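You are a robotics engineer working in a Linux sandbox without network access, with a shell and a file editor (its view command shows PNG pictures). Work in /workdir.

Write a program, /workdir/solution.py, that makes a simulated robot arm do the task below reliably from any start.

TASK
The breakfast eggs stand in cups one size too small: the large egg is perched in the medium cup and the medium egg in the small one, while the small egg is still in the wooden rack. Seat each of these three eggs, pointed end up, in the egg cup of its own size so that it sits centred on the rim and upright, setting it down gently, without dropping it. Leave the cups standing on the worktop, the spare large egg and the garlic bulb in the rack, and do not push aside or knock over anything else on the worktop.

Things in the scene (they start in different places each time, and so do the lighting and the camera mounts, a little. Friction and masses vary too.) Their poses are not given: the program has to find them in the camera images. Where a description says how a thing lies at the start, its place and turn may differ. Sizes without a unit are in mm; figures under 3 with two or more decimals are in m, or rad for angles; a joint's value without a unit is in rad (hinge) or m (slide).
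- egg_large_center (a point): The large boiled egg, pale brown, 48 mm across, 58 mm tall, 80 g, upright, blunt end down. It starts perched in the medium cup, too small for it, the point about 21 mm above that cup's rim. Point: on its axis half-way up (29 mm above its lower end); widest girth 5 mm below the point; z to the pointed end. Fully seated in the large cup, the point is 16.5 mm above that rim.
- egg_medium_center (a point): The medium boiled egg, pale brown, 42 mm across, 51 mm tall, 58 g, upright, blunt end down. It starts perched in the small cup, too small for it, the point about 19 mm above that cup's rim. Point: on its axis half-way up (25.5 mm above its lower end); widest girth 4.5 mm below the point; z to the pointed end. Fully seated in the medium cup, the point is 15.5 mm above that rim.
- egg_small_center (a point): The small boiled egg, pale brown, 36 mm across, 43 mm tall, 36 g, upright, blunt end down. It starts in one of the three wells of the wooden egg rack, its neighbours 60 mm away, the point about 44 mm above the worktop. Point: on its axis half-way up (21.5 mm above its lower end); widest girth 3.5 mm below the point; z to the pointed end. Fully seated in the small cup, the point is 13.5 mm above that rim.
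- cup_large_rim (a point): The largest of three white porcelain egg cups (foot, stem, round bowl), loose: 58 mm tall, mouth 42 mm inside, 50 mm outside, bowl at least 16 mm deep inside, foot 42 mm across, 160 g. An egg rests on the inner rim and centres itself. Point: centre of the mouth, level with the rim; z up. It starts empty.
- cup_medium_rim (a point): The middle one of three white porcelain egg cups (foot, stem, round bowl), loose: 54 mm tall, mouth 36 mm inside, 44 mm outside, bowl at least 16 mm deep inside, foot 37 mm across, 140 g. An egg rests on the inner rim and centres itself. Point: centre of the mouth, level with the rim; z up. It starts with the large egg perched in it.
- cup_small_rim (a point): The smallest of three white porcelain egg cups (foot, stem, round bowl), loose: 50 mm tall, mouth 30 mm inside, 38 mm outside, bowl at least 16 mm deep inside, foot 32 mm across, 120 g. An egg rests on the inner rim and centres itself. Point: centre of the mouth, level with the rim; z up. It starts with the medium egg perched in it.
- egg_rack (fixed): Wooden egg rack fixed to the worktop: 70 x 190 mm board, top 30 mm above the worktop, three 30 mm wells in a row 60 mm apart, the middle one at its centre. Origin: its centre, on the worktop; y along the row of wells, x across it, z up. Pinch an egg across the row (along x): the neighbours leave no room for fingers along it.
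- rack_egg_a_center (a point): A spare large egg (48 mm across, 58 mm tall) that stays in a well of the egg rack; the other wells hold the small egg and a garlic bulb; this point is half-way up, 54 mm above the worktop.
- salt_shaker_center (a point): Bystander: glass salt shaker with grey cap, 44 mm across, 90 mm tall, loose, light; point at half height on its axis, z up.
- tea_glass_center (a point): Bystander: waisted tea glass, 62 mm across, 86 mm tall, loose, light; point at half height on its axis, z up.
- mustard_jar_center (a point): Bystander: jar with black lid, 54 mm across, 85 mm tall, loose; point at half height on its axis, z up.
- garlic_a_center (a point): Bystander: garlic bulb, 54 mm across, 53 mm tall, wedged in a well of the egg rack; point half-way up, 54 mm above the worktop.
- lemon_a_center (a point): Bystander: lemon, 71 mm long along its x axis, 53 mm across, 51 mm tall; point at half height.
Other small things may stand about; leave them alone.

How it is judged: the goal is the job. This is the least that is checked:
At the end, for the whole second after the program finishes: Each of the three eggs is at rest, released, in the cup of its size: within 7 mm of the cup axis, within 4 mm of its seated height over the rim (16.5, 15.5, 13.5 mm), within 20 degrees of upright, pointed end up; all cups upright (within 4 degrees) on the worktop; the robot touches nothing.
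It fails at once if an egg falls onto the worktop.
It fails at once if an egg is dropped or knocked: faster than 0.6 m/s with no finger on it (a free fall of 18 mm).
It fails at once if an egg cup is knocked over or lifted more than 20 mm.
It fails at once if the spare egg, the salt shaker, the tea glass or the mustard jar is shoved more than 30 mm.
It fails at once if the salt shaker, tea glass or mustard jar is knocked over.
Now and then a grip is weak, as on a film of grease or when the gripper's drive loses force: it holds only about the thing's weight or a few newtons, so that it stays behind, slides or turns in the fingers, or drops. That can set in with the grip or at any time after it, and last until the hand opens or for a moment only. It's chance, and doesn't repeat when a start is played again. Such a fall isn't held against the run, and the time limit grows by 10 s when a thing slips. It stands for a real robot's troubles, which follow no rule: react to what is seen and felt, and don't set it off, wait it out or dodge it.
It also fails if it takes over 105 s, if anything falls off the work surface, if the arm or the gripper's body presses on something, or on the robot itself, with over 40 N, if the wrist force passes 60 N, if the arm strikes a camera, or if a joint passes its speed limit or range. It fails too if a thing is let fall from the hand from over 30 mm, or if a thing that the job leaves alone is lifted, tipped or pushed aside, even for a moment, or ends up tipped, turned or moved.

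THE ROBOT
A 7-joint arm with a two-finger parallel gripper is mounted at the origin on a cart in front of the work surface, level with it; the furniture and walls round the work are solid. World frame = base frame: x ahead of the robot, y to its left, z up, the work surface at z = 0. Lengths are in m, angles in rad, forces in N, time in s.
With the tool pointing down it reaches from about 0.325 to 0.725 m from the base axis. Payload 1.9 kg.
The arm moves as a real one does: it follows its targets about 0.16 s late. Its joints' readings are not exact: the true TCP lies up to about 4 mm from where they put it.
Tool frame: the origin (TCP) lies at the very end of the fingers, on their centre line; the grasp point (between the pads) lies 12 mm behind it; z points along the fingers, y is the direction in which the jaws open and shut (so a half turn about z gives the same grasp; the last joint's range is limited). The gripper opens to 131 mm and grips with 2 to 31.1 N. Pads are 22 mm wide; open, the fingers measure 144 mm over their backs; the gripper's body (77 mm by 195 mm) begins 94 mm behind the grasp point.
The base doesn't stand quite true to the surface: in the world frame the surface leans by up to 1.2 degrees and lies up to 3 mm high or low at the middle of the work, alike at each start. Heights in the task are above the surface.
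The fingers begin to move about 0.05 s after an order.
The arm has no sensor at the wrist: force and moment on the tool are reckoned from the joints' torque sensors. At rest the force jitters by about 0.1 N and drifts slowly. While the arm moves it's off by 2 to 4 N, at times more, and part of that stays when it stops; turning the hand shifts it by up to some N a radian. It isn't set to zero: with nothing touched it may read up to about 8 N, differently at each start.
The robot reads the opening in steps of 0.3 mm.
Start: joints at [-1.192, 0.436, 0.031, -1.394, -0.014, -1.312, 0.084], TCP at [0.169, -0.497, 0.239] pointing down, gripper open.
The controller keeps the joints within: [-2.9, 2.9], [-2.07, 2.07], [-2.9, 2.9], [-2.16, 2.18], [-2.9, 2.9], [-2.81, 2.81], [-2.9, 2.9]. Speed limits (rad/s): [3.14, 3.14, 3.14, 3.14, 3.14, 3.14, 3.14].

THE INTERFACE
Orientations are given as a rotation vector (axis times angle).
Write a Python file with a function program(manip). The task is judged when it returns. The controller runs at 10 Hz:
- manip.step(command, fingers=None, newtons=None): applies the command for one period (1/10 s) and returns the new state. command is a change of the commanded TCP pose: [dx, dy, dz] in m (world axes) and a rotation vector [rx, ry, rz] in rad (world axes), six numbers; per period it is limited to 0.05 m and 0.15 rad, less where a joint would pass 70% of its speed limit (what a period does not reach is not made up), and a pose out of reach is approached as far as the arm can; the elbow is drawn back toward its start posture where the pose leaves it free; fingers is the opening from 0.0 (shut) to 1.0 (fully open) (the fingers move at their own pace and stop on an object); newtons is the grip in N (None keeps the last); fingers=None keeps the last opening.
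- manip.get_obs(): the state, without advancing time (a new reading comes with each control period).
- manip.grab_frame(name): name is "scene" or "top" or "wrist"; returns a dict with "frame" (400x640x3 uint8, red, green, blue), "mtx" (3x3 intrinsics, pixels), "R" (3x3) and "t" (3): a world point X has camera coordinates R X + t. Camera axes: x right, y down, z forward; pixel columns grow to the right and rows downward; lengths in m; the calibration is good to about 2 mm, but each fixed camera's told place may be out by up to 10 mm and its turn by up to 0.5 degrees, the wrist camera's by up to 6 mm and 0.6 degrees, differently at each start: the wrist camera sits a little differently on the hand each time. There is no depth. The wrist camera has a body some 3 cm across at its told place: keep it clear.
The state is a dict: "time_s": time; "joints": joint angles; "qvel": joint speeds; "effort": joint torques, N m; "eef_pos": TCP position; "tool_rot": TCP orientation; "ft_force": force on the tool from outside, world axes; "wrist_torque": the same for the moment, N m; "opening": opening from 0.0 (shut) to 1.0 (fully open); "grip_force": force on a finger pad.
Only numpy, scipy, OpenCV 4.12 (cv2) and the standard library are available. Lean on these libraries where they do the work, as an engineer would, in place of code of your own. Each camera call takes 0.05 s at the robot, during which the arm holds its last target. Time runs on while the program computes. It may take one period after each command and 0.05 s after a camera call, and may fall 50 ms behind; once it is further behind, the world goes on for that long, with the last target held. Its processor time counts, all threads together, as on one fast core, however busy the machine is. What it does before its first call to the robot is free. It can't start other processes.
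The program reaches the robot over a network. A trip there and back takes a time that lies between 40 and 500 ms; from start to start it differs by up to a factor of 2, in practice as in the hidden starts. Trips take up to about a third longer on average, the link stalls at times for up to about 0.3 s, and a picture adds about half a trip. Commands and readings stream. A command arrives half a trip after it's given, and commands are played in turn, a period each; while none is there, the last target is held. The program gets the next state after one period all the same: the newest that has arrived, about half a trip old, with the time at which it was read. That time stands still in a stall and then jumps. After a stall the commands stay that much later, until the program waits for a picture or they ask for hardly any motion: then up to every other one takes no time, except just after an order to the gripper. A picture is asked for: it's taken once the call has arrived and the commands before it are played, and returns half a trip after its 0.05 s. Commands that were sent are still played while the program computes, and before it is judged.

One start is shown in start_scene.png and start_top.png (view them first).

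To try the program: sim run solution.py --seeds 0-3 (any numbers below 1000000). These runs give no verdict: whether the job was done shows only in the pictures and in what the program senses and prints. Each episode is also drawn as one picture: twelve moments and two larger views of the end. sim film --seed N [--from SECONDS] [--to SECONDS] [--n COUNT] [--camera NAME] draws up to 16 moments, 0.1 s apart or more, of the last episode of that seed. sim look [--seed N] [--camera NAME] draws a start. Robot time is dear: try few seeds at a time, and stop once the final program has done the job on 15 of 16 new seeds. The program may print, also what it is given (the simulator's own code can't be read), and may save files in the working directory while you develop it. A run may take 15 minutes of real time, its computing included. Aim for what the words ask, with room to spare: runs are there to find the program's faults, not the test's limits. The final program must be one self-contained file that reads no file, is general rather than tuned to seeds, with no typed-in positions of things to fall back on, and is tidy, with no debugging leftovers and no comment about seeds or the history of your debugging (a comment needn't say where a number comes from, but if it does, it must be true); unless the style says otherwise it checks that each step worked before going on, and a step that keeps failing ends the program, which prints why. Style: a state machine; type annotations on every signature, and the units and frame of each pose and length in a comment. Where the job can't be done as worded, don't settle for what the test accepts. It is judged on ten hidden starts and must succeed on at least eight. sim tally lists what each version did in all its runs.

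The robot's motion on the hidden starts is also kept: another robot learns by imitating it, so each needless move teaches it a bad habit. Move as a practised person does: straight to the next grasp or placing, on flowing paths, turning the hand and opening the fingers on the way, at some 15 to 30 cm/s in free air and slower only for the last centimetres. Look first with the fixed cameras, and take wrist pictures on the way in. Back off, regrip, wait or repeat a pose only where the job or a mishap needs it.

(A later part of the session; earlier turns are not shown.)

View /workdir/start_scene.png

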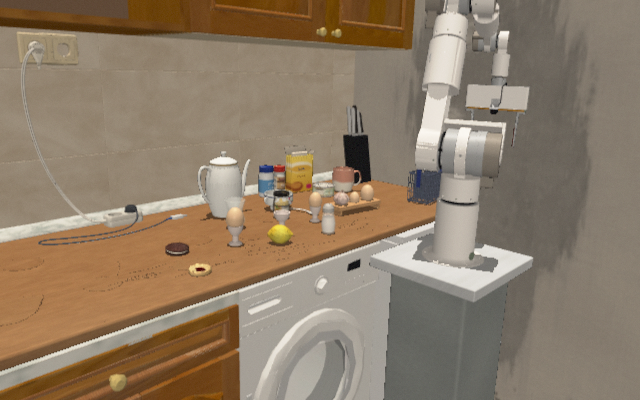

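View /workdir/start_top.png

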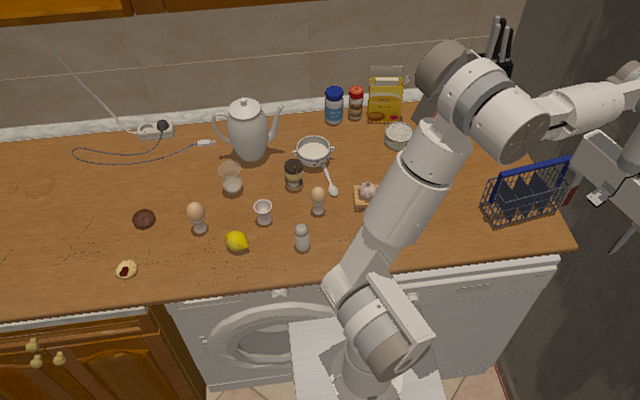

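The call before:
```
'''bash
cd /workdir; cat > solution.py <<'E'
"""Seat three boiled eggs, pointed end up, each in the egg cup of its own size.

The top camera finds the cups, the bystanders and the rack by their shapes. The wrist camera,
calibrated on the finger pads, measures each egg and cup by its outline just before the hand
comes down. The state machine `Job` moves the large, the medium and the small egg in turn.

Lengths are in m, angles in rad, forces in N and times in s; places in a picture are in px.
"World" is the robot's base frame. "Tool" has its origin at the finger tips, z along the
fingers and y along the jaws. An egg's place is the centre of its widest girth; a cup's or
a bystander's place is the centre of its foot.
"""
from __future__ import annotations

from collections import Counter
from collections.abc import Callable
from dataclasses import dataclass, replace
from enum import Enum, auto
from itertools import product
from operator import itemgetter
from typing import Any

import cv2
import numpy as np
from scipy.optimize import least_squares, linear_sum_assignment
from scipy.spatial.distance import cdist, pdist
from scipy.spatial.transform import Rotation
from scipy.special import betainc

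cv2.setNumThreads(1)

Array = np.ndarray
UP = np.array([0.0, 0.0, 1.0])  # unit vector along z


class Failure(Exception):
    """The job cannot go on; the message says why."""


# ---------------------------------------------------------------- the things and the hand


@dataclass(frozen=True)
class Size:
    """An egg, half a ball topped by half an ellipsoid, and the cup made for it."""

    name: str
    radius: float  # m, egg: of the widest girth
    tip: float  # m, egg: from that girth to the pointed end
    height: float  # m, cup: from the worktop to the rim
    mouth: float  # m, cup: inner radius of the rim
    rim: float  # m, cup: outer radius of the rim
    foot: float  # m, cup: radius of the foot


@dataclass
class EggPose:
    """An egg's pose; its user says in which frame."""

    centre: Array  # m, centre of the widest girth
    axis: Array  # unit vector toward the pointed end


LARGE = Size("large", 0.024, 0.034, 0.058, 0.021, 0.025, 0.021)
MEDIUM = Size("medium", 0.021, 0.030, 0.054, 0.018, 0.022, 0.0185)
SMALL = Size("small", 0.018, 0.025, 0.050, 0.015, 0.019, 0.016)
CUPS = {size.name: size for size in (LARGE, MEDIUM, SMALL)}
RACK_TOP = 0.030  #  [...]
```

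        if not self.wait_for(self.arrived, 0.8):
            self.count_from_reading()

    def look(self, camera: str) -> View:
        """A picture with its camera's told pose (world)."""
        shot = self.manip.grab_frame(camera)
        self.state = self.manip.get_obs()
        axes = np.array(shot["R"]).T
        return View(shot["frame"].astype(np.float32), np.array(shot["mtx"]), axes, -axes @ shot["t"])

    def on_hand(self, view: View) -> View:
        """A wrist picture with its camera as told in the tool frame."""
        return replace(view, axes=self.mount.rot.as_matrix(), eye=self.mount.pos)

    def calibrate(self) -> bool:
        """With the arm still and the fingers open, find how the wrist camera sits on the hand."""
        view = self.look("wrist")
        self.count_from_reading()
        self.mount = Pose(self.sent.inward(view.eye), self.sent.rot.inv() * Rotation.from_matrix(view.axes))
        error = measure_mount(self.on_hand(view), self.gap())
        if error is not None:
            self.mount_error = error
        return error is not None

    def look_from_wrist(self) -> tuple[View, Pose]:
        """A wrist picture in the tool frame, and the TCP pose (world) at which it was taken."""
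        view = self.look("wrist")
        rot = Rotation.from_matrix(view.axes) * self.mount.rot.inv()
        return remounted(self.on_hand(view), self.mount_error), Pose(view.eye - rot.apply(self.mount.pos), rot)


# ---------------------------------------------------------------- what is known of the worktop


class Worktop:
    """The worktop's plane and the things on it, as far as they have been seen."""

    def __init__(self) -> None:
        self.top_views: list[View] = []  # world, as told
        self.spotted: dict[str, Array] = {}  # m, world: places as the top camera gives them
        self.measured: dict[str, Array] = {}  # m, world: places as the wrist camera gives them
        self.others = np.zeros((0, 4))  # cylinders round things without a name
        # Normal equations of the plane: its world z (m) at the middle of the reach, and its two slopes.
        self.weights = np.diag(1 / np.array([0.004, 0.012, 0.012]) ** 2)
        self.evidence = np.zeros(3)

    @staticmethod
    def plane_terms(place: Array) -> Array:
        """The factors of the plane's three numbers at a place (m, world)."""
        return np.r_[1.0, place[0] - 0.5, place[1]]

    def above(self, place: Array, height: float) -> Array:
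        """The point (m, world) at a height (m) above the worktop at a place (m, world)."""
        return np.r_[place[:2], self.plane_terms(place) @ np.linalg.solve(self.weights, self.evidence) + height]

    def doubt(self, place: Array) -> float:
        """How uncertain (m) the worktop's height is at a place (m, world)."""
        terms = self.plane_terms(place)
        return float(np.sqrt(terms @ np.linalg.solve(self.weights, terms)))

    def add_level(self, point: Array) -> None:
        """Take in a point (m, world) of the worktop that follows from an egg seen between the fingers."""
        terms, weight = self.plane_terms(point), 1 / 0.0007**2
        self.weights += weight * np.outer(terms, terms)
        self.evidence += weight * terms * point[2]

    def top_error(self, place: Array) -> Array:
        """What to add (m, world) to a place (m) from the top camera, going by the things measured near it."""
        if not self.measured:
            return np.zeros(3)
        errors = [(measured - self.spotted[name]) * [1, 1, 0] for name, measured in self.measured.items()]
        nearness = [1 / (flat_distance(place, self.spotted[name]) ** 2 + 1e-4) for name in self.measured]
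        return np.average(errors, axis=0, weights=nearness)

    def place(self, name: str) -> Array:
        """The best known place (m, world) of a thing."""
        return self.measured.get(name, self.spotted[name] + self.top_error(self.spotted[name]))

    def cylinders(self, without: tuple[str | None, ...] = ()) -> Array:
        """Cylinders round the named things; a row is x, y, radius and height (m, world)."""
        rows = [(*self.place(name)[:2], *BULK[name]) for name in self.spotted if name not in without]
        if "well" in self.spotted and "well" not in without:
            rows += [(*self.place(name)[:2], RACK_HALF_WIDTH, RACK_TOP) for name in RACK_LOOKS]
        return np.array(rows)

    def obstacles(self, place: Array, without: str | None) -> Array:
        """Cylinders round all that could be in the hand's way at a place (m, world), but for one named thing."""
        near = np.linalg.norm(self.others[:, :2] - place[:2], axis=1) < 0.06 + 2 * self.others[:, 3]
        return np.vstack([self.cylinders((without,)), self.others[near]])

    def top_views_for(self, place: Array) -> list[View]:
        """The top pictures so far (world), shifted by that camera's error round a place (m, world)."""
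        return [view.carried(Pose(self.top_error(place), Rotation.identity())) for view in self.top_views]

    def map_other_things(self, place: Array) -> None:
        """Find the things without a name, which matter if the hand has to lean or reach low at a place (m, world)."""
        self.others = find_other_things(self.top_views_for(place), self.cylinders())

    def newcomer(self, egg: Size, known: Array, near: Array) -> Array | None:
        """A place (m, world) where the last top picture shows something like the egg and the first did not."""
        views = self.top_views_for(near)
        before, now = (find_loose_eggs(view, egg, known) for view in (views[0], views[-1]))
        return next((place for place in now if all(flat_distance(place, old) > 0.02 for old in before)), None)


# ---------------------------------------------------------------- the job

GRASP_DEPTH = 0.006  # m from the finger tips back to the egg's girth
JAW_PLAY = 0.008  # m between each open pad and the egg
SQUEEZE = 0.006  # m by which the fingers are told to close on the egg; if it is lost they stay apart
PRESS = 0.0005  # m by which the egg is at least set down past its seat, so that it touches before it is let go
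GRIP = 12.0  # N
BUMP = 9.0  # N, a change of force that means contact even while the arm moves
ROOM = 0.020  # m round the hand that is room enough
LEAST_ROOM = 0.004  # m round the hand below which a stance is not taken
YAW_RANGE = 2.2  # rad the hand may turn either way from facing out from the base
MOST_PITCH = 0.88  # rad
UPRIGHT = np.radians(11)  # rad an egg may lean and count as upright
CENTRED = 0.004  # m an egg may be off its cup's axis and count as centred
LYING = np.radians(99)  # rad from upright at which an egg rests on the worktop
TOPPLED = 0.8  # rad from upright: a first guess for an egg that has toppled in a cup
TRIES = 8  # times a state may be entered for one egg

# One way to hold the hand: yaw and pitch (rad), the egg's girth in the tool frame (m), and a cost of its own.
Option = tuple[float, float, Array, float]


class State(Enum):
    """The steps of the job; SEARCH is only entered when something is not to be seen."""

    SURVEY = auto()
    REACH = auto()
    GRASP = auto()
    CARRY = auto()
    AIM = auto()
    SET_DOWN = auto()
    RELEASE = auto()
    SEARCH = auto()
    LEAVE = auto()
    DONE = auto()


class Job:
    """The state machine: each state's method does its step, checks it and names the next state."""

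    def __init__(self, manip: Any) -> None:
        self.arm = Arm(manip)
        self.worktop = Worktop()
        self.todo = [LARGE, MEDIUM, SMALL]  # each egg frees the cup for the next
        self.holders: dict[Size, str | None] = {LARGE: "medium", MEDIUM: "small", SMALL: "well"}
        self.strayed: EggPose | None = None  # world: the present egg, once a mishap may have moved it
        self.lead: Array | None = None  # m, world: where to search next
        self.held = EggPose(np.zeros(3), -UP)  # tool frame
        self.held_gap = 0.0  # m between the pads on the egg
        self.grasp_stance: Stance = self.arm.stance
        self.seat_stance: Stance = self.arm.stance
        self.entries: Counter[State] = Counter()  # for the present egg

    def run(self) -> None:
        """Go from state to state until the job is done."""
        steps = {State.SURVEY: self.survey, State.REACH: self.reach, State.GRASP: self.grasp,
                 State.CARRY: self.carry, State.AIM: self.aim, State.SET_DOWN: self.set_down,
                 State.RELEASE: self.release, State.SEARCH: self.search, State.LEAVE: self.leave}
        state = State.SURVEY
        while state is not State.DONE:
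            self.entries[state] += 1
            if self.entries[state] > TRIES:
                raise Failure(f"the step {state.name} keeps failing for the {self.egg.name} egg")
            state = steps[state]()

    @property
    def egg(self) -> Size:
        """The egg being moved."""
        return self.todo[0]

    @property
    def open_gap(self) -> float:
        """The gap (m) between the pads that lets them pass the egg."""
        return 2 * (self.egg.radius + JAW_PLAY)

    def report(self, message: str) -> None:
        """Print a message with the time."""
        print(f"{self.arm.state['time_s']:5.1f} s: {message}")

    # ------------------------------------------------------------ seeing and feeling

    def resting_in(self, holder: str) -> EggPose:
        """The pose (world) of the present egg standing in a cup or in the well."""
        return EggPose(self.worktop.above(self.worktop.place(holder), resting_height(self.egg, holder)), UP)

    def rack_is_missing(self) -> bool:
        """Whether no top picture has shown the rack yet; at the start the arm hides it."""
        return "well" not in self.worktop.spotted

    def look_from_top(self) -> None:
        """Take a top picture, and search it for the rack until that is found."""
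        self.worktop.top_views.append(self.arm.look("top"))
        if self.rack_is_missing():
            self.worktop.spotted |= find_rack(self.worktop.top_views[-1])

    def find_egg(self, view: View, place: Array, holder: str | None, axes: list[Array]) -> EggPose | None:
        """The present egg (world), if a wrist view shows it in a holder or lying free near a place (m, world)."""
        centre = self.worktop.above(place, resting_height(self.egg, holder))
        start = spot_egg(view, self.egg, centre, 0.015 if holder in self.worktop.measured else 0.035)
        depth = np.hypot(self.worktop.doubt(place), 0.001)  # m
        pose = measure_egg(view, self.egg, centre, axes, np.array([0.02, 0.02, depth]), start)
        if pose is None or abs(pose.centre[2] - centre[2]) > 3 * depth + 0.002:
            return None
        if holder is None:  # from above only its heading shows well
            return EggPose(pose.centre, np.cos(LYING) * UP + np.sin(LYING) * unit(pose.axis * [1, 1, 0]))
        return pose

    def find_held_egg(self, view: View) -> EggPose | None:
        """The egg between the fingers, which may have slid or turned there; all in the tool frame."""
        axes = [Rotation.from_euler("y", turn).apply(self.held.axis) for turn in (0.0, 0.9, -0.9, 1.8, -1.8)]
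        return measure_egg(view, self.egg, self.held.centre, axes, np.array([0.004, 0.002, 0.003]))

    def is_seated(self, pose: EggPose) -> bool:
        """Whether the present egg (world) sits centred and upright in its own cup."""
        seat = self.resting_in(self.egg.name).centre
        return (flat_distance(pose.centre, seat) < CENTRED and angle_between(pose.axis, UP) < UPRIGHT
                and abs(pose.centre[2] - seat[2]) < 0.003 + 2 * self.worktop.doubt(seat))

    def grip_is_firm(self) -> bool:
        """Whether the pads press with about the force ordered."""
        return self.arm.state["grip_force"] > 0.7 * GRIP

    def fingers_have_closed(self) -> bool:
        """Whether the pads have come in to the egg's girth or further."""
        return self.arm.gap() < 2 * self.egg.radius + 0.001

    def fingers_have_parted(self) -> bool:
        """Whether the pads are off the egg."""
        return self.arm.gap() > max(self.held_gap, 2 * self.egg.radius) + 0.001

    def egg_is_lost(self) -> bool:
        """Whether the fingers have closed past the egg."""
        return self.arm.gap() < 2 * self.egg.radius - 0.75 * SQUEEZE

    # ------------------------------------------------------------ choosing stances

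    def choose_stance(self, place: Array, holder: str | None, options: list[Option]) -> tuple[Stance, Array]:
        """The best stance that has the egg's girth at a place (m, world), and that girth in the tool frame (m)."""
        bearing = np.arctan2(place[1], place[0])
        points, obstacles = hand_points(self.open_gap), self.worktop.obstacles(place, holder)
        ranked = []
        for yaw, pitch, girth, cost in options:
            yaw = bearing + (yaw - bearing + np.pi) % (2 * np.pi) - np.pi
            rot = orientation(yaw, pitch)
            tool = Pose(place - rot.apply(girth), rot)
            room = room_for(tool.outward(points), obstacles)
            if abs(yaw - bearing) < YAW_RANGE and room > LEAST_ROOM:
                cost += 150 * max(ROOM - room, 0) + 0.6 * abs(yaw - self.arm.stance[3]) + 0.5 * (yaw - bearing) ** 2
                ranked.append((cost, np.r_[tool.pos, yaw, pitch], girth))
        for _, stance, girth in sorted(ranked, key=itemgetter(0)):
            if all(within_reach(each) for each in (stance, hovering(stance), self.aiming_stance(stance))):
                return stance, girth
        raise Failure(f"the hand has no room or reach for the {self.egg.name} egg at {np.round(place, 3)} m")

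    @staticmethod
    def aiming_stance(stance: Stance) -> Stance:
        """The hovering stance from which the wrist camera sees past a held egg to where a stance puts it."""
        return hovering(stance, (HOVER - stance[2]) * np.tan(max(stance[4], 0.0)))

    def any_yaw(self) -> Array:
        """Yaws (rad) all the way round, beginning with the hand's own."""
        return self.arm.stance[3] + np.linspace(0, 2 * np.pi, 48, endpoint=False)

    def plan_grasp(self, pose: EggPose) -> Stance:
        """The stance in which to take the egg at a pose (world); notes how it will then lie in the hand."""
        holder, lean = self.holders[self.egg], angle_between(pose.axis, UP)
        girth = -GRASP_DEPTH * UP  # m, tool
        options: list[Option] = []
        if holder == "well":
            row = self.worktop.spotted["spare"] - self.worktop.spotted["garlic"]
            options = [(np.arctan2(row[1], row[0]) + half, 0.0, girth, 4 * lean) for half in (0, np.pi)]
        elif lean < UPRIGHT:
            options = [(yaw, 0.0, girth, 0.0) for yaw in self.any_yaw()]
        if lean >= UPRIGHT:
            # The jaws go across the egg's axis; grasp and setting down share the turn that rights it.
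            for side, skew, pitch in product((1, -1), (0, -0.2, 0.2, -0.4, 0.4), np.linspace(0, MOST_PITCH, 6)):
                slant = min(abs(lean - pitch) / MOST_PITCH, 1.0)
                offset = slant * np.array([-side * 0.003, 0, 0.001])  # m, tool: keeps the fingers off the rim
                options.append((np.arctan2(side * pose.axis[1], side * pose.axis[0]) + skew, -side * pitch,
                                girth + offset, 6 * abs(skew) + pitch + 5 * max(lean - pitch - MOST_PITCH, 0)))
        stance, girth = self.choose_stance(pose.centre, holder, options)
        self.held = EggPose(girth, pose_of(stance).rot.inv().apply(pose.axis))
        return stance

    def plan_setting_down(self) -> Stance:
        """The stance in which the held egg sits in its cup, as upright as the room there allows."""
        wanted = np.arctan2(self.held.axis[0], -self.held.axis[2])  # rad, the pitch that has it point up
        wanted = wanted if abs(wanted) > 0.7 * UPRIGHT else 0.0
        pitches = np.unique(np.clip(wanted, -MOST_PITCH, MOST_PITCH) * np.array([1.0, 0.8, 0.6]))
        options = [(yaw, pitch, self.held.centre, 12 * abs(wanted - pitch))
                   for yaw, pitch in product(self.any_yaw(), pitches)]
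        return self.choose_stance(self.resting_in(self.egg.name).centre, self.egg.name, options)[0]

    # ------------------------------------------------------------ the states

    def survey(self) -> State:
        """Find the cups and the bystanders from above, and calibrate the wrist camera."""
        self.arm.step(self.arm.stance + [0, 0, 0.0002, 0, 0])  # the arm only settles on its target once commanded
        self.worktop.top_views.append(self.arm.look("top"))
        self.worktop.spotted = find_standing_things(self.worktop.top_views[-1])
        if not CUPS.keys() <= self.worktop.spotted.keys():
            self.report("the three cups are not all to be seen")
            return State.SURVEY
        if not self.arm.calibrate():
            self.report("the finger pads are not clear in the wrist picture")
            return State.SURVEY
        return State.REACH

    def reach(self) -> State:
        """Go over the egg, turning and opening the hand on the way, and measure it."""
        arm, holder = self.arm, self.holders[self.egg]
        if holder == "well" and self.rack_is_missing():
            return State.SEARCH
        expected = self.strayed or self.resting_in(holder)
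        stance = self.plan_grasp(expected)
        arm.follow(path_over(arm.stance, hovering(stance)), gap=self.open_gap)
        view, tool = arm.look_from_wrist()
        axes = [UP] if self.strayed is None else [expected.axis, *leaning(LYING if holder is None else TOPPLED)]
        seen = self.find_egg(view.carried(tool), expected.centre, holder, axes)
        if seen is None:
            self.report(f"the {self.egg.name} egg is not where it was expected")
            self.lead = expected.centre
            return State.SEARCH
        arm.confirm_stance()
        if self.strayed is None:
            self.worktop.measured[holder] = seen.centre - resting_height(self.egg, holder) * UP
        elif self.is_seated(seen):
            return self.next_egg(seen)
        else:
            self.strayed = seen
            if flat_distance(seen.centre, expected.centre) > 0.005 or angle_between(seen.axis, expected.axis) > 0.2:
                return State.REACH
        self.grasp_stance = np.r_[seen.centre - pose_of(stance).rot.apply(self.held.centre), stance[3:]]
        return State.GRASP

    def grasp(self) -> State:
        """Come down round the egg and close on it."""
        egg, arm = self.egg, self.arm
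        free = arm.force()

        def bumped() -> bool:
            return bool(np.linalg.norm(arm.force() - free) > BUMP)

        height = arm.stance[2] - self.grasp_stance[2]  # m
        if height > 0.001 and not arm.follow(path_down(arm.stance, self.grasp_stance, int(6 + 40 * height)), bumped):
            return self.start_again(f"the fingers met something beside the {egg.name} egg")
        arm.step(gap=2 * egg.radius - SQUEEZE, grip=GRIP)
        if self.rack_is_missing():
            self.look_from_top()
        if arm.wait_for(self.fingers_have_closed, 1.2):
            arm.wait_for(self.grip_is_firm, 0.2)
        self.held_gap = arm.gap()
        if abs(self.held_gap - 2 * egg.radius) > SQUEEZE / 2:
            return self.start_again(f"the fingers did not close on the {egg.name} egg's girth")
        return State.CARRY if self.grip_is_firm() else self.regrip()

    def carry(self) -> State:
        """Lift the egg and sweep over to its cup, feeling the grip all the way."""
        arm = self.arm

        def trouble() -> bool:
            barely_lifted = np.linalg.norm(arm.stance[:3] - self.grasp_stance[:3]) < 0.02  # m
            return self.egg_is_lost() or (barely_lifted and not self.grip_is_firm())

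        self.seat_stance = self.plan_setting_down()
        if arm.follow(path_over(arm.stance, self.aiming_stance(self.seat_stance)), trouble):
            return State.AIM
        return self.lost_egg() if self.egg_is_lost() else self.regrip()

    def aim(self) -> State:
        """Measure the egg in the hand and the cup below it in one wrist picture."""
        egg, arm, worktop = self.egg, self.arm, self.worktop
        view, tool = arm.look_from_wrist()
        if self.egg_is_lost():
            return self.lost_egg()
        held = self.find_held_egg(view)
        if held is None:
            return self.aim_again(f"the {egg.name} egg is not clear in the wrist picture")
        expected, self.held = self.held, held
        if angle_between(held.axis, expected.axis) > UPRIGHT:
            self.report(f"the {egg.name} egg lies otherwise in the fingers than expected")
            self.seat_stance = self.plan_setting_down()
            if np.linalg.norm(self.seat_stance[3:] - arm.stance[3:]) > 0.1:
                return State.CARRY
        elif self.entries[State.AIM] == 1 and self.strayed is None and abs(held.centre[2] + GRASP_DEPTH) < 0.0035:
            source = pose_of(self.grasp_stance).outward(held.centre)
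            worktop.add_level(source - resting_height(egg, self.holders[egg]) * UP)
        guess = worktop.above(worktop.place(egg.name), 0.0)
        sideways = 0.002 if egg.name in worktop.measured and self.strayed is None else 0.01  # m
        spread = np.array([sideways, sideways, worktop.doubt(guess)])
        cup = measure_cup(view.carried(tool), egg, guess, spread, hand_mask(view, egg, held))
        if cup is None:
            return self.aim_again(f"the {egg.name} cup is not clear in the wrist picture")
        worktop.measured[egg.name] = cup
        arm.confirm_stance()
        seat = cup + (resting_height(egg, egg.name) - PRESS - min(spread[2], 0.0012)) * UP
        self.seat_stance = np.r_[seat - pose_of(self.seat_stance).rot.apply(held.centre), self.seat_stance[3:]]
        return State.SET_DOWN

    def set_down(self) -> State:
        """Lower the egg until it sits on the rim."""
        arm = self.arm
        free = arm.force()

        def short_by() -> float:
            """How far (m) the TCP is read above its goal."""
            return arm.pose().pos[2] - self.seat_stance[2]

        def trouble() -> bool:
            return self.egg_is_lost() or arm.force()[2] - free[2] > BUMP

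        def down() -> bool:
            pressing = arm.force()[2] - free[2] > BUMP / 2
            return short_by() < (0.004 if pressing else 0.0012) or arm.at_rest() or self.egg_is_lost()

        arm.follow(path_down(arm.stance, self.seat_stance, 11), trouble)
        if not self.egg_is_lost():
            arm.wait_for(down, 1.0)
        if self.egg_is_lost():
            return self.lost_egg()
        if short_by() > 0.008:
            self.report(f"the {self.egg.name} egg met something above its seat")
            return State.CARRY
        return State.RELEASE

    def release(self) -> State:
        """Open the fingers and check that the egg sits centred and upright."""
        egg, arm = self.egg, self.arm
        self.holders[egg] = egg.name
        eased_off = max(arm.stance[2], arm.pose().pos[2] - 0.0015)  # m, world z: so the hand does not spring down
        arm.step(np.r_[arm.stance[:2], eased_off, arm.stance[3:]], gap=self.open_gap)
        if self.rack_is_missing():
            self.look_from_top()
        if not arm.wait_for(self.fingers_have_parted, 1.2):
            return State.RELEASE
        view, tool = arm.look_from_wrist()
        freed = self.find_held_egg(view)
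        if freed is None:
            return self.start_again(f"the {egg.name} egg is not clear in the wrist picture")
        seen = EggPose(tool.outward(freed.centre), tool.rot.apply(freed.axis))
        if self.is_seated(seen):
            self.worktop.add_level(seen.centre - resting_height(egg, egg.name) * UP)
            return self.next_egg(seen)
        self.report(f"the {egg.name} egg does not sit upright in its cup yet")
        self.strayed = seen
        return State.REACH

    def search(self) -> State:
        """Look for a lost egg, or for the rack: where a lead points, or else from each side in turn."""
        egg, arm, worktop = self.egg, self.arm, self.worktop
        spot = circle(12)[self.entries[State.SEARCH] % 3 - 1] / 2 if self.lead is None else self.lead  # m, world
        spot = unit(spot[:2]) * np.clip(np.linalg.norm(spot[:2]), INNER_REACH, 0.62)
        arm.follow(path_over(arm.stance, np.r_[spot, HOVER, np.arctan2(spot[1], spot[0]), 0.0]), gap=FULL_GAP)
        wanted_rack = self.holders[egg] == "well" and self.rack_is_missing()
        self.look_from_top()
        self.lead = None
        if wanted_rack:
            return State.SEARCH if self.rack_is_missing() else State.REACH
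        view, tool = arm.look_from_wrist()
        view = view.carried(tool)
        taken = [holder for other, holder in self.holders.items() if other is not egg]
        free = tuple(name for name in (*CUPS, "well") if name in worktop.spotted and name not in taken)
        known = worktop.cylinders(free)
        guesses = [(worktop.place(name), name, [UP, *leaning(TOPPLED)]) for name in free
                   if name == "well" or CUPS[name].mouth < egg.radius - 0.001]
        guesses += [(place, None, leaning(LYING)) for place in find_loose_eggs(view, egg, known)]
        for place, holder, axes in guesses:
            seen = self.find_egg(view, place, holder, axes)
            if seen is not None:
                self.report(f"the {egg.name} egg is found at {np.round(seen.centre, 3)} m")
                self.holders[egg], self.strayed = holder, seen
                worktop.map_other_things(seen.centre)
                return State.REACH
        self.report(f"the {egg.name} egg is not to be seen from here")
        lead = worktop.newcomer(egg, known, spot)
        self.lead = lead if lead is not None and flat_distance(lead, spot) > 0.03 else None
        return State.SEARCH

    def leave(self) -> State:
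        """Lift the hand clear of the last egg."""
        rise = (hovering(self.arm.stance) - self.arm.stance)
        if rise[2] > 0.01:
            self.arm.follow(self.arm.stance + eased(7, 3, 3) * rise)
        self.report("all three eggs are seated")
        return State.DONE

    # ------------------------------------------------------------ ways on from a state

    def next_egg(self, seen: EggPose) -> State:
        """The present egg is seated at a pose (world)."""
        off_axis = flat_distance(seen.centre, self.worktop.place(self.egg.name))
        self.report(f"the {self.egg.name} egg sits in its cup, {1000 * off_axis:.1f} mm off its axis, "
                    f"leaning {np.degrees(angle_between(seen.axis, UP)):.0f} degrees")
        self.todo.pop(0)
        self.entries.clear()
        if not self.todo:
            return State.LEAVE
        self.strayed = self.resting_in(self.egg.name) if self.holders[self.egg] == self.egg.name else None
        return State.REACH

    def open_fingers(self) -> None:
        """Let go of the egg, and wait until the fingers are read to part."""
        self.arm.step(gap=self.open_gap)
        self.arm.wait_for(self.fingers_have_parted, 1.2)

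    def regrip(self) -> State:
        """The grip is weak while the egg has hardly left its place: put it back and take it anew."""
        self.report(f"the grip on the {self.egg.name} egg is weak; gripping again")
        if self.arm.stance[2] > self.grasp_stance[2]:
            self.arm.follow(self.arm.stance + eased(4, 1, 3) * (self.grasp_stance - self.arm.stance))
        self.open_fingers()
        return State.GRASP

    def start_again(self, why: str) -> State:
        """The egg may have been moved in its holder: look at it again from above."""
        self.report(why)
        self.open_fingers()
        if self.holders[self.egg] is not None:
            self.strayed = self.resting_in(self.holders[self.egg])
        return State.REACH

    def aim_again(self, why: str) -> State:
        """Draw back a little, which brings the cup out from behind the egg in the picture."""
        self.report(why)
        if self.entries[State.AIM] <= 2:
            self.arm.follow(path_over(self.arm.stance, hovering(self.arm.stance, 0.02)))
        return State.AIM

    def lost_egg(self) -> State:
        """The egg has left the fingers: look first in the cup or the well that was under it."""
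        egg, place = self.egg, self.arm.pose().pos
        self.report(f"the {egg.name} egg has slipped from the fingers")
        self.arm.step(gap=self.open_gap)
        # Seated eggs that it may have struck are looked at again afterwards.
        self.todo += [other for other in self.holders
                      if other not in self.todo and flat_distance(self.worktop.place(other.name), place) < 0.1]
        for holder in (egg.name, self.holders[egg]):
            if holder is not None and flat_distance(self.worktop.place(holder), place) < 0.025:
                self.holders[egg], self.strayed = holder, self.resting_in(holder)
                return State.REACH
        self.lead = place
        return State.SEARCH


def program(manip: Any) -> None:
    """Do the job, or print why it could not be done."""
    try:
        Job(manip).run()
    except Failure as failure:
        print(f"Stopped: {failure}")
E
cat > dev/dbg.py <<'E'

def _trace(cls,name,fmt):
    f=getattr(cls,name)
    def g(self,*a,**k):
        r=f(self,*a,**k); self.report('  '+name+' '+fmt(self,a,r)); return r
    setattr(cls,name,g)
_trace(Job,'find_egg',lambda s,a,r:f'{a[2]} {r} d={None if r is None else r.centre-s.worktop.above(a[1],resting_height(s.egg,a[2]))}')
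_trace(Job,'find_held_egg',lambda s,a,r:f'{r}')
_trace(Job,'choose_stance',lambda s,a,r:f'{r[0]} room {room_for(pose_of(r[0]).outward(hand_points(s.open_gap)),s.worktop.obstacles(a[0],a[1])):.3f}')
_trace(Job,'set_down',lambda s,a,r:f'{r} {s.arm.pose().pos-s.seat_stance[:3]}')
_mc=measure_cup
def measure_cup(*a):
    r=_mc(*a); print('          cup moved',None if r is None else r-a[2]); return r
E
for s in $(seq 68 140); do p=$(sim look --seed $s --camera top | awk '{print $2}'); mv $p looks/top_$s.png; done
cat > dev/t_top.py <<'E'
import sys; sys.path.insert(0,'dev')
from t_off import *
import solution as S
f=pickle.load(open('data/p0.pkl','rb'))[1]['top']; ims=[]; P=[]
lsa=S.linear_sum_assignment; info={}
def spy(C):
    r,c=lsa(C); base=C[r,c].sum(); m=[]
    for i in range(7):
        D=C.copy(); D[i,c[i]]=99; a,b=lsa(D); m.append(D[a,b].sum()-base)
    info['m']=np.array(m); info['c']=np.exp(C[r,c])-.01; return r,c
S.linear_sum_assignment=spy
for s in range(4,141):
    im=cv2.imread(f'looks/top_{s}.png'); v=View(im[...,::-1].astype('f4'),f['mtx'],f['R'].T,-f['R'].T@f['t'])
    o=find_standing_things(v); rk=find_rack(v)
    P.append((info['m'],info['c']))
    if len(o)<7 or info['m'].min()<.55 or rk or info['c'].max()>.45:
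        print(s,len(o),info['m'].round(2),info['c'].round(2),bool(rk))
        c=cv2.resize(im[130:280,150:450],None,fx=1.6,fy=1.6,interpolation=cv2.INTER_CUBIC)
        for k,p in (o|rk).items():
            q=tuple(int(a) for a in (v.project(p+.045*UP)-[150,130]+.5)*1.6); cv2.circle(c,q,2,(0,0,255),-1); cv2.putText(c,k[:3],q,0,.45,(255,255,0))
        cv2.putText(c,str(s),(5,230),0,.6,(255,255,255)); ims.append(c)
P=np.array(P); print(np.percentile(P[:,0],[0,2,10,50],axis=0),np.percentile(P[:,1],[50,90,100],axis=0),sep='\n')
ims=ims[:28]
while len(ims)%4: ims.append(0*ims[0])
cv2.imwrite('m.png',np.vstack([np.hstack(ims[i:i+4]) for i in range(0,len(ims),4)]))
E
OMP_NUM_THREADS=1 python3 dev/t_top.py
```

View /workdir/m.png

```text
4 7 [2.29 1.47 1.47 1.5  1.7  0.21 1.62] [0.01 0.06 0.05 0.04 0.08 0.25 0.03] False
5 7 [1.34 1.2  1.11 0.73 1.01 0.02 0.99] [0.05 0.05 0.15 0.11 0.15 0.29 0.06] False
6 7 [1.19 1.17 1.17 0.48 1.89 0.41 1.13] [0.05 0.07 0.06 0.12 0.07 0.21 0.09] False
7 7 [1.5  1.94 1.94 1.49 2.07 0.21 0.94] [0.04 0.04 0.04 0.04 0.04 0.31 0.09] False
8 7 [1.66 0.73 0.73 0.8  1.37 0.05 0.81] [0.03 0.07 0.19 0.1  0.1  0.32 0.09] False
9 7 [1.98 1.16 1.16 1.11 1.93 0.22 1.05] [0.02 0.06 0.08 0.06 0.07 0.25 0.06] False
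10 7 [1.82 0.31 0.31 0.81 2.06 0.68 1.45] [0.02 0.13 0.13 0.1  0.05 0.19 0.04] False
11 7 [1.34 1.78 1.78 1.05 2.25 0.48 1.19] [0.04 0.06 0.03 0.07 0.05 0.23 0.06] False
12 7 [1.58 0.59 0.59 0.52 1.47 0.12 0.74] [0.03 0.17 0.05 0.12 0.07 0.29 0.09] False
15 7 [1.7  0.74 0.74 1.58 1.45 0.1  0.88] [0.03 0.16 0.07 0.04 0.06 0.27 0.09] False
16 7 [1.53 0.5  0.5  1.49 1.56 0.05 1.06] [0.04 0.12 0.07 0.04 0.09 0.28 0.06] False
17 7 [1.86 1.33 1.33 1.74 2.   0.26 1.16] [0.02 0.1  0.04 0.03 0.05 0.26 0.1 ] False
18 7 [2.22 1.14 1.14 1.21 1.88 0.51 0.83] [0.02 0.09 0.05 0.06 0.04 0.2  0.08] False
19 7 [1.56 1.31 1.32 0.79 1.72 0.41 0.54] [0.04 0.12 0.04 0.1  0.05 0.23 0.11] True
21 7 [0.84 1.15 1.15 0.67 2.1  0.13 0.69] [0.08 0.08 0.08 0.1  0.06 0.24 0.1 ] False
22 7 [2.08 1.8  1.8  1.06 1.29 0.03 0.88] [0.02 0.05 0.06 0.07 0.07 0.3  0.08] False
23 7 [1.81 0.92 0.92 1.43 2.24 0.42 1.43] [0.02 0.06 0.14 0.04 0.05 0.24 0.04] False
24 7 [1.84 1.04 0.69 0.87 1.78 0.18 1.42] [0.02 0.05 0.21 0.09 0.07 0.31 0.04] False
25 7 [1.65 1.63 1.63 0.85 1.94 0.51 1.25] [0.03 0.05 0.03 0.08 0.07 0.21 0.05] False
26 7 [2.21 0.8  1.06 0.95 2.19 0.03 0.61] [0.02 0.13 0.02 0.09 0.03 0.32 0.11] False
27 7 [1.76 1.43 1.43 1.61 1.52 0.01 0.7 ] [0.03 0.06 0.04 0.03 0.08 0.32 0.09] False
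28 7 [1.97 1.85 1.51 1.35 1.91 0.01 0.74] [0.02 0.03 0.09 0.06 0.04 0.34 0.09] False
29 7 [2.27 2.43 2.31 1.33 2.22 0.45 0.53] [0.01 0.02 0.04 0.05 0.05 0.23 0.12] False
30 7 [1.27 1.65 1.65 1.05 2.3  0.32 0.49] [0.05 0.05 0.04 0.07 0.03 0.26 0.12] False
31 7 [1.53 1.22 1.22 1.09 1.62 0.31 0.67] [0.04 0.06 0.05 0.07 0.09 0.32 0.1 ] False
32 7 [2.06 1.14 1.14 0.79 0.67 0.44 0.85] [0.02 0.12 0.06 0.07 0.14 0.31 0.08] False
33 7 [2.33 1.84 1.84 0.92 2.37 0.44 0.71] [0.01 0.04 0.05 0.08 0.04 0.21 0.1 ] False
34 7 [1.58 0.54 0.54 0.74 1.35 0.04 2.05] [0.04 0.21 0.06 0.09 0.08 0.3  0.07] False
36 7 [1.65 1.72 1.72 1.24 2.1  0.1  0.89] [0.03 0.06 0.04 0.05 0.05 0.28 0.08] False
37 7 [1.82 2.05 2.05 0.72 2.15 0.12 1.05] [0.02 0.04 0.04 0.09 0.04 0.27 0.06] False
38 7 [1.24 1.04 1.04 1.03 1.81 0.08 1.62] [0.05 0.06 0.1  0.07 0.07 0.27 0.05] False
39 7 [1.95 1.3  0.56 1.75 2.12 0.17 1.14] [0.02 0.04 0.25 0.03 0.05 0.27 0.06] False
40 7 [1.2  1.46 1.46 1.76 2.35 0.43 0.82] [0.06 0.06 0.04 0.03 0.04 0.21 0.09] False
41 7 [1.52 1.66 1.49 1.54 0.4  0.24 0.75] [0.03 0.03 0.07 0.04 0.26 0.27 0.09] False
42 7 [1.54 1.14 0.88 0.69 1.79 0.31 1.55] [0.03 0.05 0.17 0.1  0.06 0.22 0.06] False
43 7 [1.62 1.72 1.47 0.98 1.96 0.5  0.57] [0.03 0.05 0.08 0.08 0.05 0.2  0.11] False
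44 7 [1.8  2.61 2.38 1.3  2.3  0.39 0.79] [0.03 0.02 0.03 0.05 0.05 0.24 0.09] False
46 7 [1.66 1.72 1.6  1.15 1.9  0.03 0.75] [0.03 0.04 0.07 0.06 0.05 0.34 0.09] False
47 7 [2.39 2.25 2.25 1.53 2.45 0.29 0.62] [0.01 0.04 0.02 0.05 0.04 0.24 0.12] False
48 7 [1.68 1.57 1.57 1.29 1.7  0.09 1.09] [0.03 0.05 0.03 0.05 0.09 0.29 0.06] False
49 7 [1.55 1.92 1.92 0.56 1.97 0.32 0.72] [0.03 0.04 0.04 0.11 0.05 0.22 0.1 ] False
50 7 [1.33 2.26 2.26 1.18 2.18 0.27 0.44] [0.05 0.02 0.04 0.05 0.05 0.27 0.12] False
51 7 [2.02 0.69 0.69 1.05 2.11 0.18 0.68] [0.02 0.1  0.09 0.07 0.05 0.27 0.1 ] False
52 7 [1.76 1.31 1.31 1.31 1.79 0.29 0.62] [0.03 0.11 0.04 0.05 0.08 0.35 0.11] False
53 7 [1.51 1.24 1.24 2.29 1.87 0.08 1.33] [0.04 0.04 0.1  0.02 0.05 0.33 0.05] False
54 7 [1.46 1.09 0.8  0.54 1.66 0.36 1.58] [0.04 0.05 0.18 0.11 0.07 0.23 0.06] False
55 7 [1.33 2.38 2.01 1.83 0.8  0.15 0.52] [0.05 0.02 0.05 0.03 0.21 0.29 0.11] False
56 7 [1.86 1.93 1.93 1.   2.07 0.25 0.74] [0.02 0.04 0.03 0.07 0.06 0.3  0.09] False
57 7 [1.53 1.37 1.37 1.07 2.34 0.03 0.96] [0.03 0.07 0.04 0.06 0.02 0.33 0.07] False
59 7 [1.47 2.34 2.18 0.82 2.29 0.43 0.64] [0.04 0.03 0.04 0.09 0.05 0.21 0.08] False
61 7 [1.84 1.46 1.46 0.99 2.37 0.17 0.83] [0.02 0.05 0.03 0.07 0.04 0.26 0.08] False
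62 7 [1.44 1.16 0.99 0.62 2.62 0.41 0.55] [0.04 0.05 0.15 0.1  0.03 0.21 0.11] False
64 7 [1.83 1.63 1.63 0.84 2.27 0.13 0.77] [0.02 0.05 0.05 0.08 0.04 0.29 0.09] False
65 7 [1.86 2.47 2.44 1.3  2.39 0.48 0.56] [0.02 0.03 0.03 0.05 0.04 0.23 0.11] False
66 7 [1.57 1.01 0.83 1.62 1.6  0.05 1.23] [0.03 0.04 0.17 0.03 0.07 0.31 0.07] False
67 7 [1.98 1.18 1.18 0.64 1.83 0.27 0.68] [0.02 0.11 0.04 0.11 0.06 0.25 0.09] False
69 7 [1.16 1.96 1.97 0.87 2.27 0.3  0.59] [0.06 0.04 0.03 0.08 0.03 0.23 0.12] False
71 7 [1.7  1.3  1.3  0.62 1.4  0.19 0.94] [0.02 0.05 0.06 0.12 0.06 0.34 0.08] True
73 7 [1.37 2.21 2.15 0.92 0.58 0.02 0.98] [0.04 0.03 0.04 0.08 0.19 0.35 0.07] False
74 7 [1.64 0.53 0.53 0.87 0.71 0.15 0.76] [0.04 0.1  0.12 0.05 0.12 0.42 0.09] False
75 7 [1.34 1.73 1.73 0.9  1.02 0.03 0.42] [0.05 0.04 0.04 0.08 0.16 0.31 0.12] False
78 7 [1.88 1.57 1.57 1.56 2.09 0.12 1.13] [0.02 0.05 0.03 0.04 0.05 0.3  0.06] False
80 7 [1.21 0.8  0.8  2.13 2.55 0.11 0.73] [0.05 0.1  0.06 0.02 0.03 0.35 0.09] False
81 7 [1.24 1.31 1.31 1.62 2.32 0.42 0.63] [0.05 0.05 0.05 0.03 0.04 0.23 0.11] True
82 7 [1.29 0.67 0.67 1.48 1.38 0.14 0.84] [0.05 0.06 0.19 0.04 0.11 0.28 0.09] False
83 7 [1.56 1.72 1.71 0.92 1.82 0.21 1.87] [0.04 0.04 0.06 0.07 0.06 0.24 0.07] False
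85 7 [1.81 1.34 1.34 0.98 1.03 0.13 0.96] [0.02 0.08 0.03 0.07 0.13 0.27 0.09] False
87 7 [1.97 2.08 2.08 0.9  2.27 0.43 0.95] [0.02 0.03 0.04 0.08 0.05 0.25 0.07] False
88 7 [0.87 1.89 1.89 0.76 2.2  0.14 0.57] [0.08 0.04 0.02 0.09 0.05 0.28 0.11] False
89 7 [1.98 1.83 1.83 1.   2.86 0.46 1.52] [0.02 0.03 0.04 0.07 0.02 0.22 0.04] False
91 7 [1.67 2.68 2.02 0.95 2.28 0.11 1.51] [0.03 0.02 0.05 0.07 0.04 0.33 0.04] False
92 7 [2.02 2.09 2.06 0.78 2.29 0.54 1.42] [0.02 0.03 0.04 0.09 0.05 0.19 0.06] False
93 7 [1.13 0.95 0.95 0.76 2.03 0.06 1.49] [0.06 0.07 0.08 0.09 0.05 0.29 0.05] False
94 7 [1.89 0.94 0.94 0.7  1.1  0.43 0.63] [0.02 0.13 0.06 0.1  0.12 0.25 0.1 ] False
95 7 [1.64 1.06 1.06 0.72 1.43 0.01 1.3 ] [0.03 0.09 0.11 0.06 0.05 0.32 0.05] False
96 7 [1.61 1.3  1.3  2.03 1.89 0.05 1.33] [0.04 0.04 0.08 0.03 0.05 0.32 0.05] False
98 7 [1.28 0.46 0.46 0.87 0.95 0.11 0.66] [0.05 0.12 0.15 0.09 0.15 0.26 0.12] False
99 7 [1.2  1.66 1.66 0.63 1.54 0.31 0.82] [0.06 0.05 0.03 0.11 0.06 0.3  0.09] False
100 7 [0.87 1.12 1.09 0.95 1.28 0.25 1.44] [0.08 0.09 0.08 0.08 0.09 0.3  0.1 ] False
101 7 [1.08 1.94 1.94 0.63 1.63 0.3  0.78] [0.06 0.03 0.06 0.11 0.07 0.3  0.08] False
102 7 [1.51 0.74 1.17 0.89 1.31 0.11 0.57] [0.03 0.19 0.05 0.08 0.09 0.3  0.12] False
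103 7 [1.42 0.88 0.8  0.58 2.23 0.02 0.73] [0.04 0.04 0.2  0.11 0.03 0.3  0.09] False
104 7 [2.45 2.41 2.41 1.69 2.35 0.39 1.25] [0.01 0.03 0.02 0.04 0.04 0.25 0.06] False
105 7 [1.44 0.76 0.76 1.09 1.44 0.11 0.76] [0.04 0.13 0.05 0.07 0.07 0.3  0.09] False
106 7 [1.46 2.16 2.16 1.85 1.88 0.47 0.64] [0.05 0.04 0.03 0.03 0.06 0.32 0.11] True
107 7 [1.7  1.61 1.61 0.82 1.4  0.11 0.9 ] [0.03 0.06 0.04 0.1  0.11 0.28 0.08] False
108 7 [1.76 1.53 1.53 1.14 2.37 0.35 0.71] [0.03 0.04 0.06 0.06 0.04 0.23 0.09] False
109 7 [1.29 1.47 1.47 1.04 2.23 0.15 1.08] [0.05 0.06 0.06 0.07 0.03 0.28 0.06] False
110 7 [1.84 1.42 1.35 1.33 2.74 0.11 0.96] [0.02 0.03 0.14 0.04 0.03 0.34 0.07] False
112 7 [1.88 2.39 2.39 2.08 2.45 0.27 0.54] [0.02 0.04 0.02 0.02 0.04 0.26 0.11] False
113 7 [1.56 0.8  0.8  1.31 1.48 0.45 1.15] [0.03 0.19 0.06 0.05 0.05 0.2  0.05] False
114 7 [1.66 1.77 1.77 0.95 2.28 0.23 0.81] [0.03 0.07 0.04 0.08 0.05 0.3  0.09] False
115 7 [1.48 0.74 0.74 0.82 1.94 0.18 0.37] [0.04 0.08 0.12 0.08 0.05 0.3  0.14] False
116 7 [1.39 1.39 1.02 1.04 1.35 0.1  1.08] [0.04 0.04 0.1  0.07 0.05 0.28 0.09] False
118 7 [1.82 1.19 1.45 0.97 1.55 0.13 0.73] [0.02 0.12 0.03 0.07 0.06 0.29 0.09] False
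119 7 [1.94 1.65 1.65 0.84 1.44 0.12 1.19] [0.02 0.03 0.05 0.09 0.1  0.32 0.05] False
120 7 [1.44 0.23 0.23 1.1  2.16 0.23 0.93] [0.04 0.11 0.13 0.06 0.04 0.31 0.08] False
122 7 [1.27 0.68 0.68 1.04 1.67 0.33 1.85] [0.05 0.11 0.06 0.07 0.07 0.22 0.06] False
123 7 [1.95 1.77 1.7  1.04 1.32 0.38 0.85] [0.02 0.02 0.08 0.07 0.14 0.24 0.09] False
124 7 [1.77 2.05 2.05 1.26 1.81 0.42 0.99] [0.03 0.03 0.04 0.06 0.07 0.22 0.07] False
125 7 [1.11 0.92 0.92 1.21 1.37 0.08 1.73] [0.06 0.1  0.09 0.05 0.08 0.29 0.07] False
126 7 [1.96 1.64 1.83 0.96 1.91 0.01 0.93] [0.02 0.07 0.02 0.07 0.04 0.33 0.09] False
128 7 [1.9  2.   2.   1.71 1.36 0.12 2.02] [0.02 0.03 0.03 0.03 0.07 0.32 0.05] False
129 7 [2.07 1.58 1.58 2.13 1.62 0.47 1.68] [0.02 0.07 0.03 0.02 0.11 0.21 0.03] False
130 7 [2.04 1.62 1.62 1.12 2.25 0.01 1.04] [0.02 0.06 0.04 0.06 0.03 0.31 0.09] False
131 7 [0.98 1.42 1.42 1.1  1.67 0.13 0.65] [0.07 0.07 0.04 0.06 0.07 0.31 0.09] False
134 7 [2.25 1.31 1.08 1.85 1.88 0.48 0.7 ] [0.01 0.04 0.12 0.03 0.05 0.21 0.1 ] False
135 7 [1.7  0.89 0.89 0.89 2.49 0.34 1.06] [0.03 0.06 0.06 0.08 0.03 0.28 0.06] False
136 7 [0.91 2.21 2.11 0.69 1.66 0.23 0.77] [0.08 0.03 0.04 0.1  0.09 0.25 0.09] False
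137 7 [1.31 1.9  1.9  0.64 2.19 0.38 0.69] [0.05 0.04 0.04 0.11 0.06 0.21 0.1 ] False
138 7 [2.02 1.3  1.3  1.31 0.56 0.47 1.16] [0.02 0.06 0.06 0.05 0.22 0.23 0.09] False
139 7 [2.09 1.18 1.18 0.7  2.54 0.4  0.75] [0.01 0.05 0.1  0.1  0.03 0.21 0.09] False
140 7 [2.37 0.36 0.36 1.28 2.43 0.69 0.58] [0.01 0.08 0.1  0.05 0.05 0.19 0.11] False
[[0.8404 0.2295 0.2295 0.4779 0.4026 0.0099 0.3741]
 [0.8715 0.4354 0.4354 0.5575 0.6431 0.0139 0.4775]
 [1.2004 0.74   0.7345 0.6914 1.2853 0.0426 0.5823]
 [1.6707 1.4733 1.459  1.0514 1.9353 0.2901 0.8869]]
[[0.0299 0.0471 0.0483 0.0662 0.0547 0.2571 0.0857]
 [0.0543 0.1146 0.137  0.1017 0.1203 0.3215 0.1113]
 [0.0831 0.2081 0.2538 0.1246 0.2639 0.4183 0.1351]]
```

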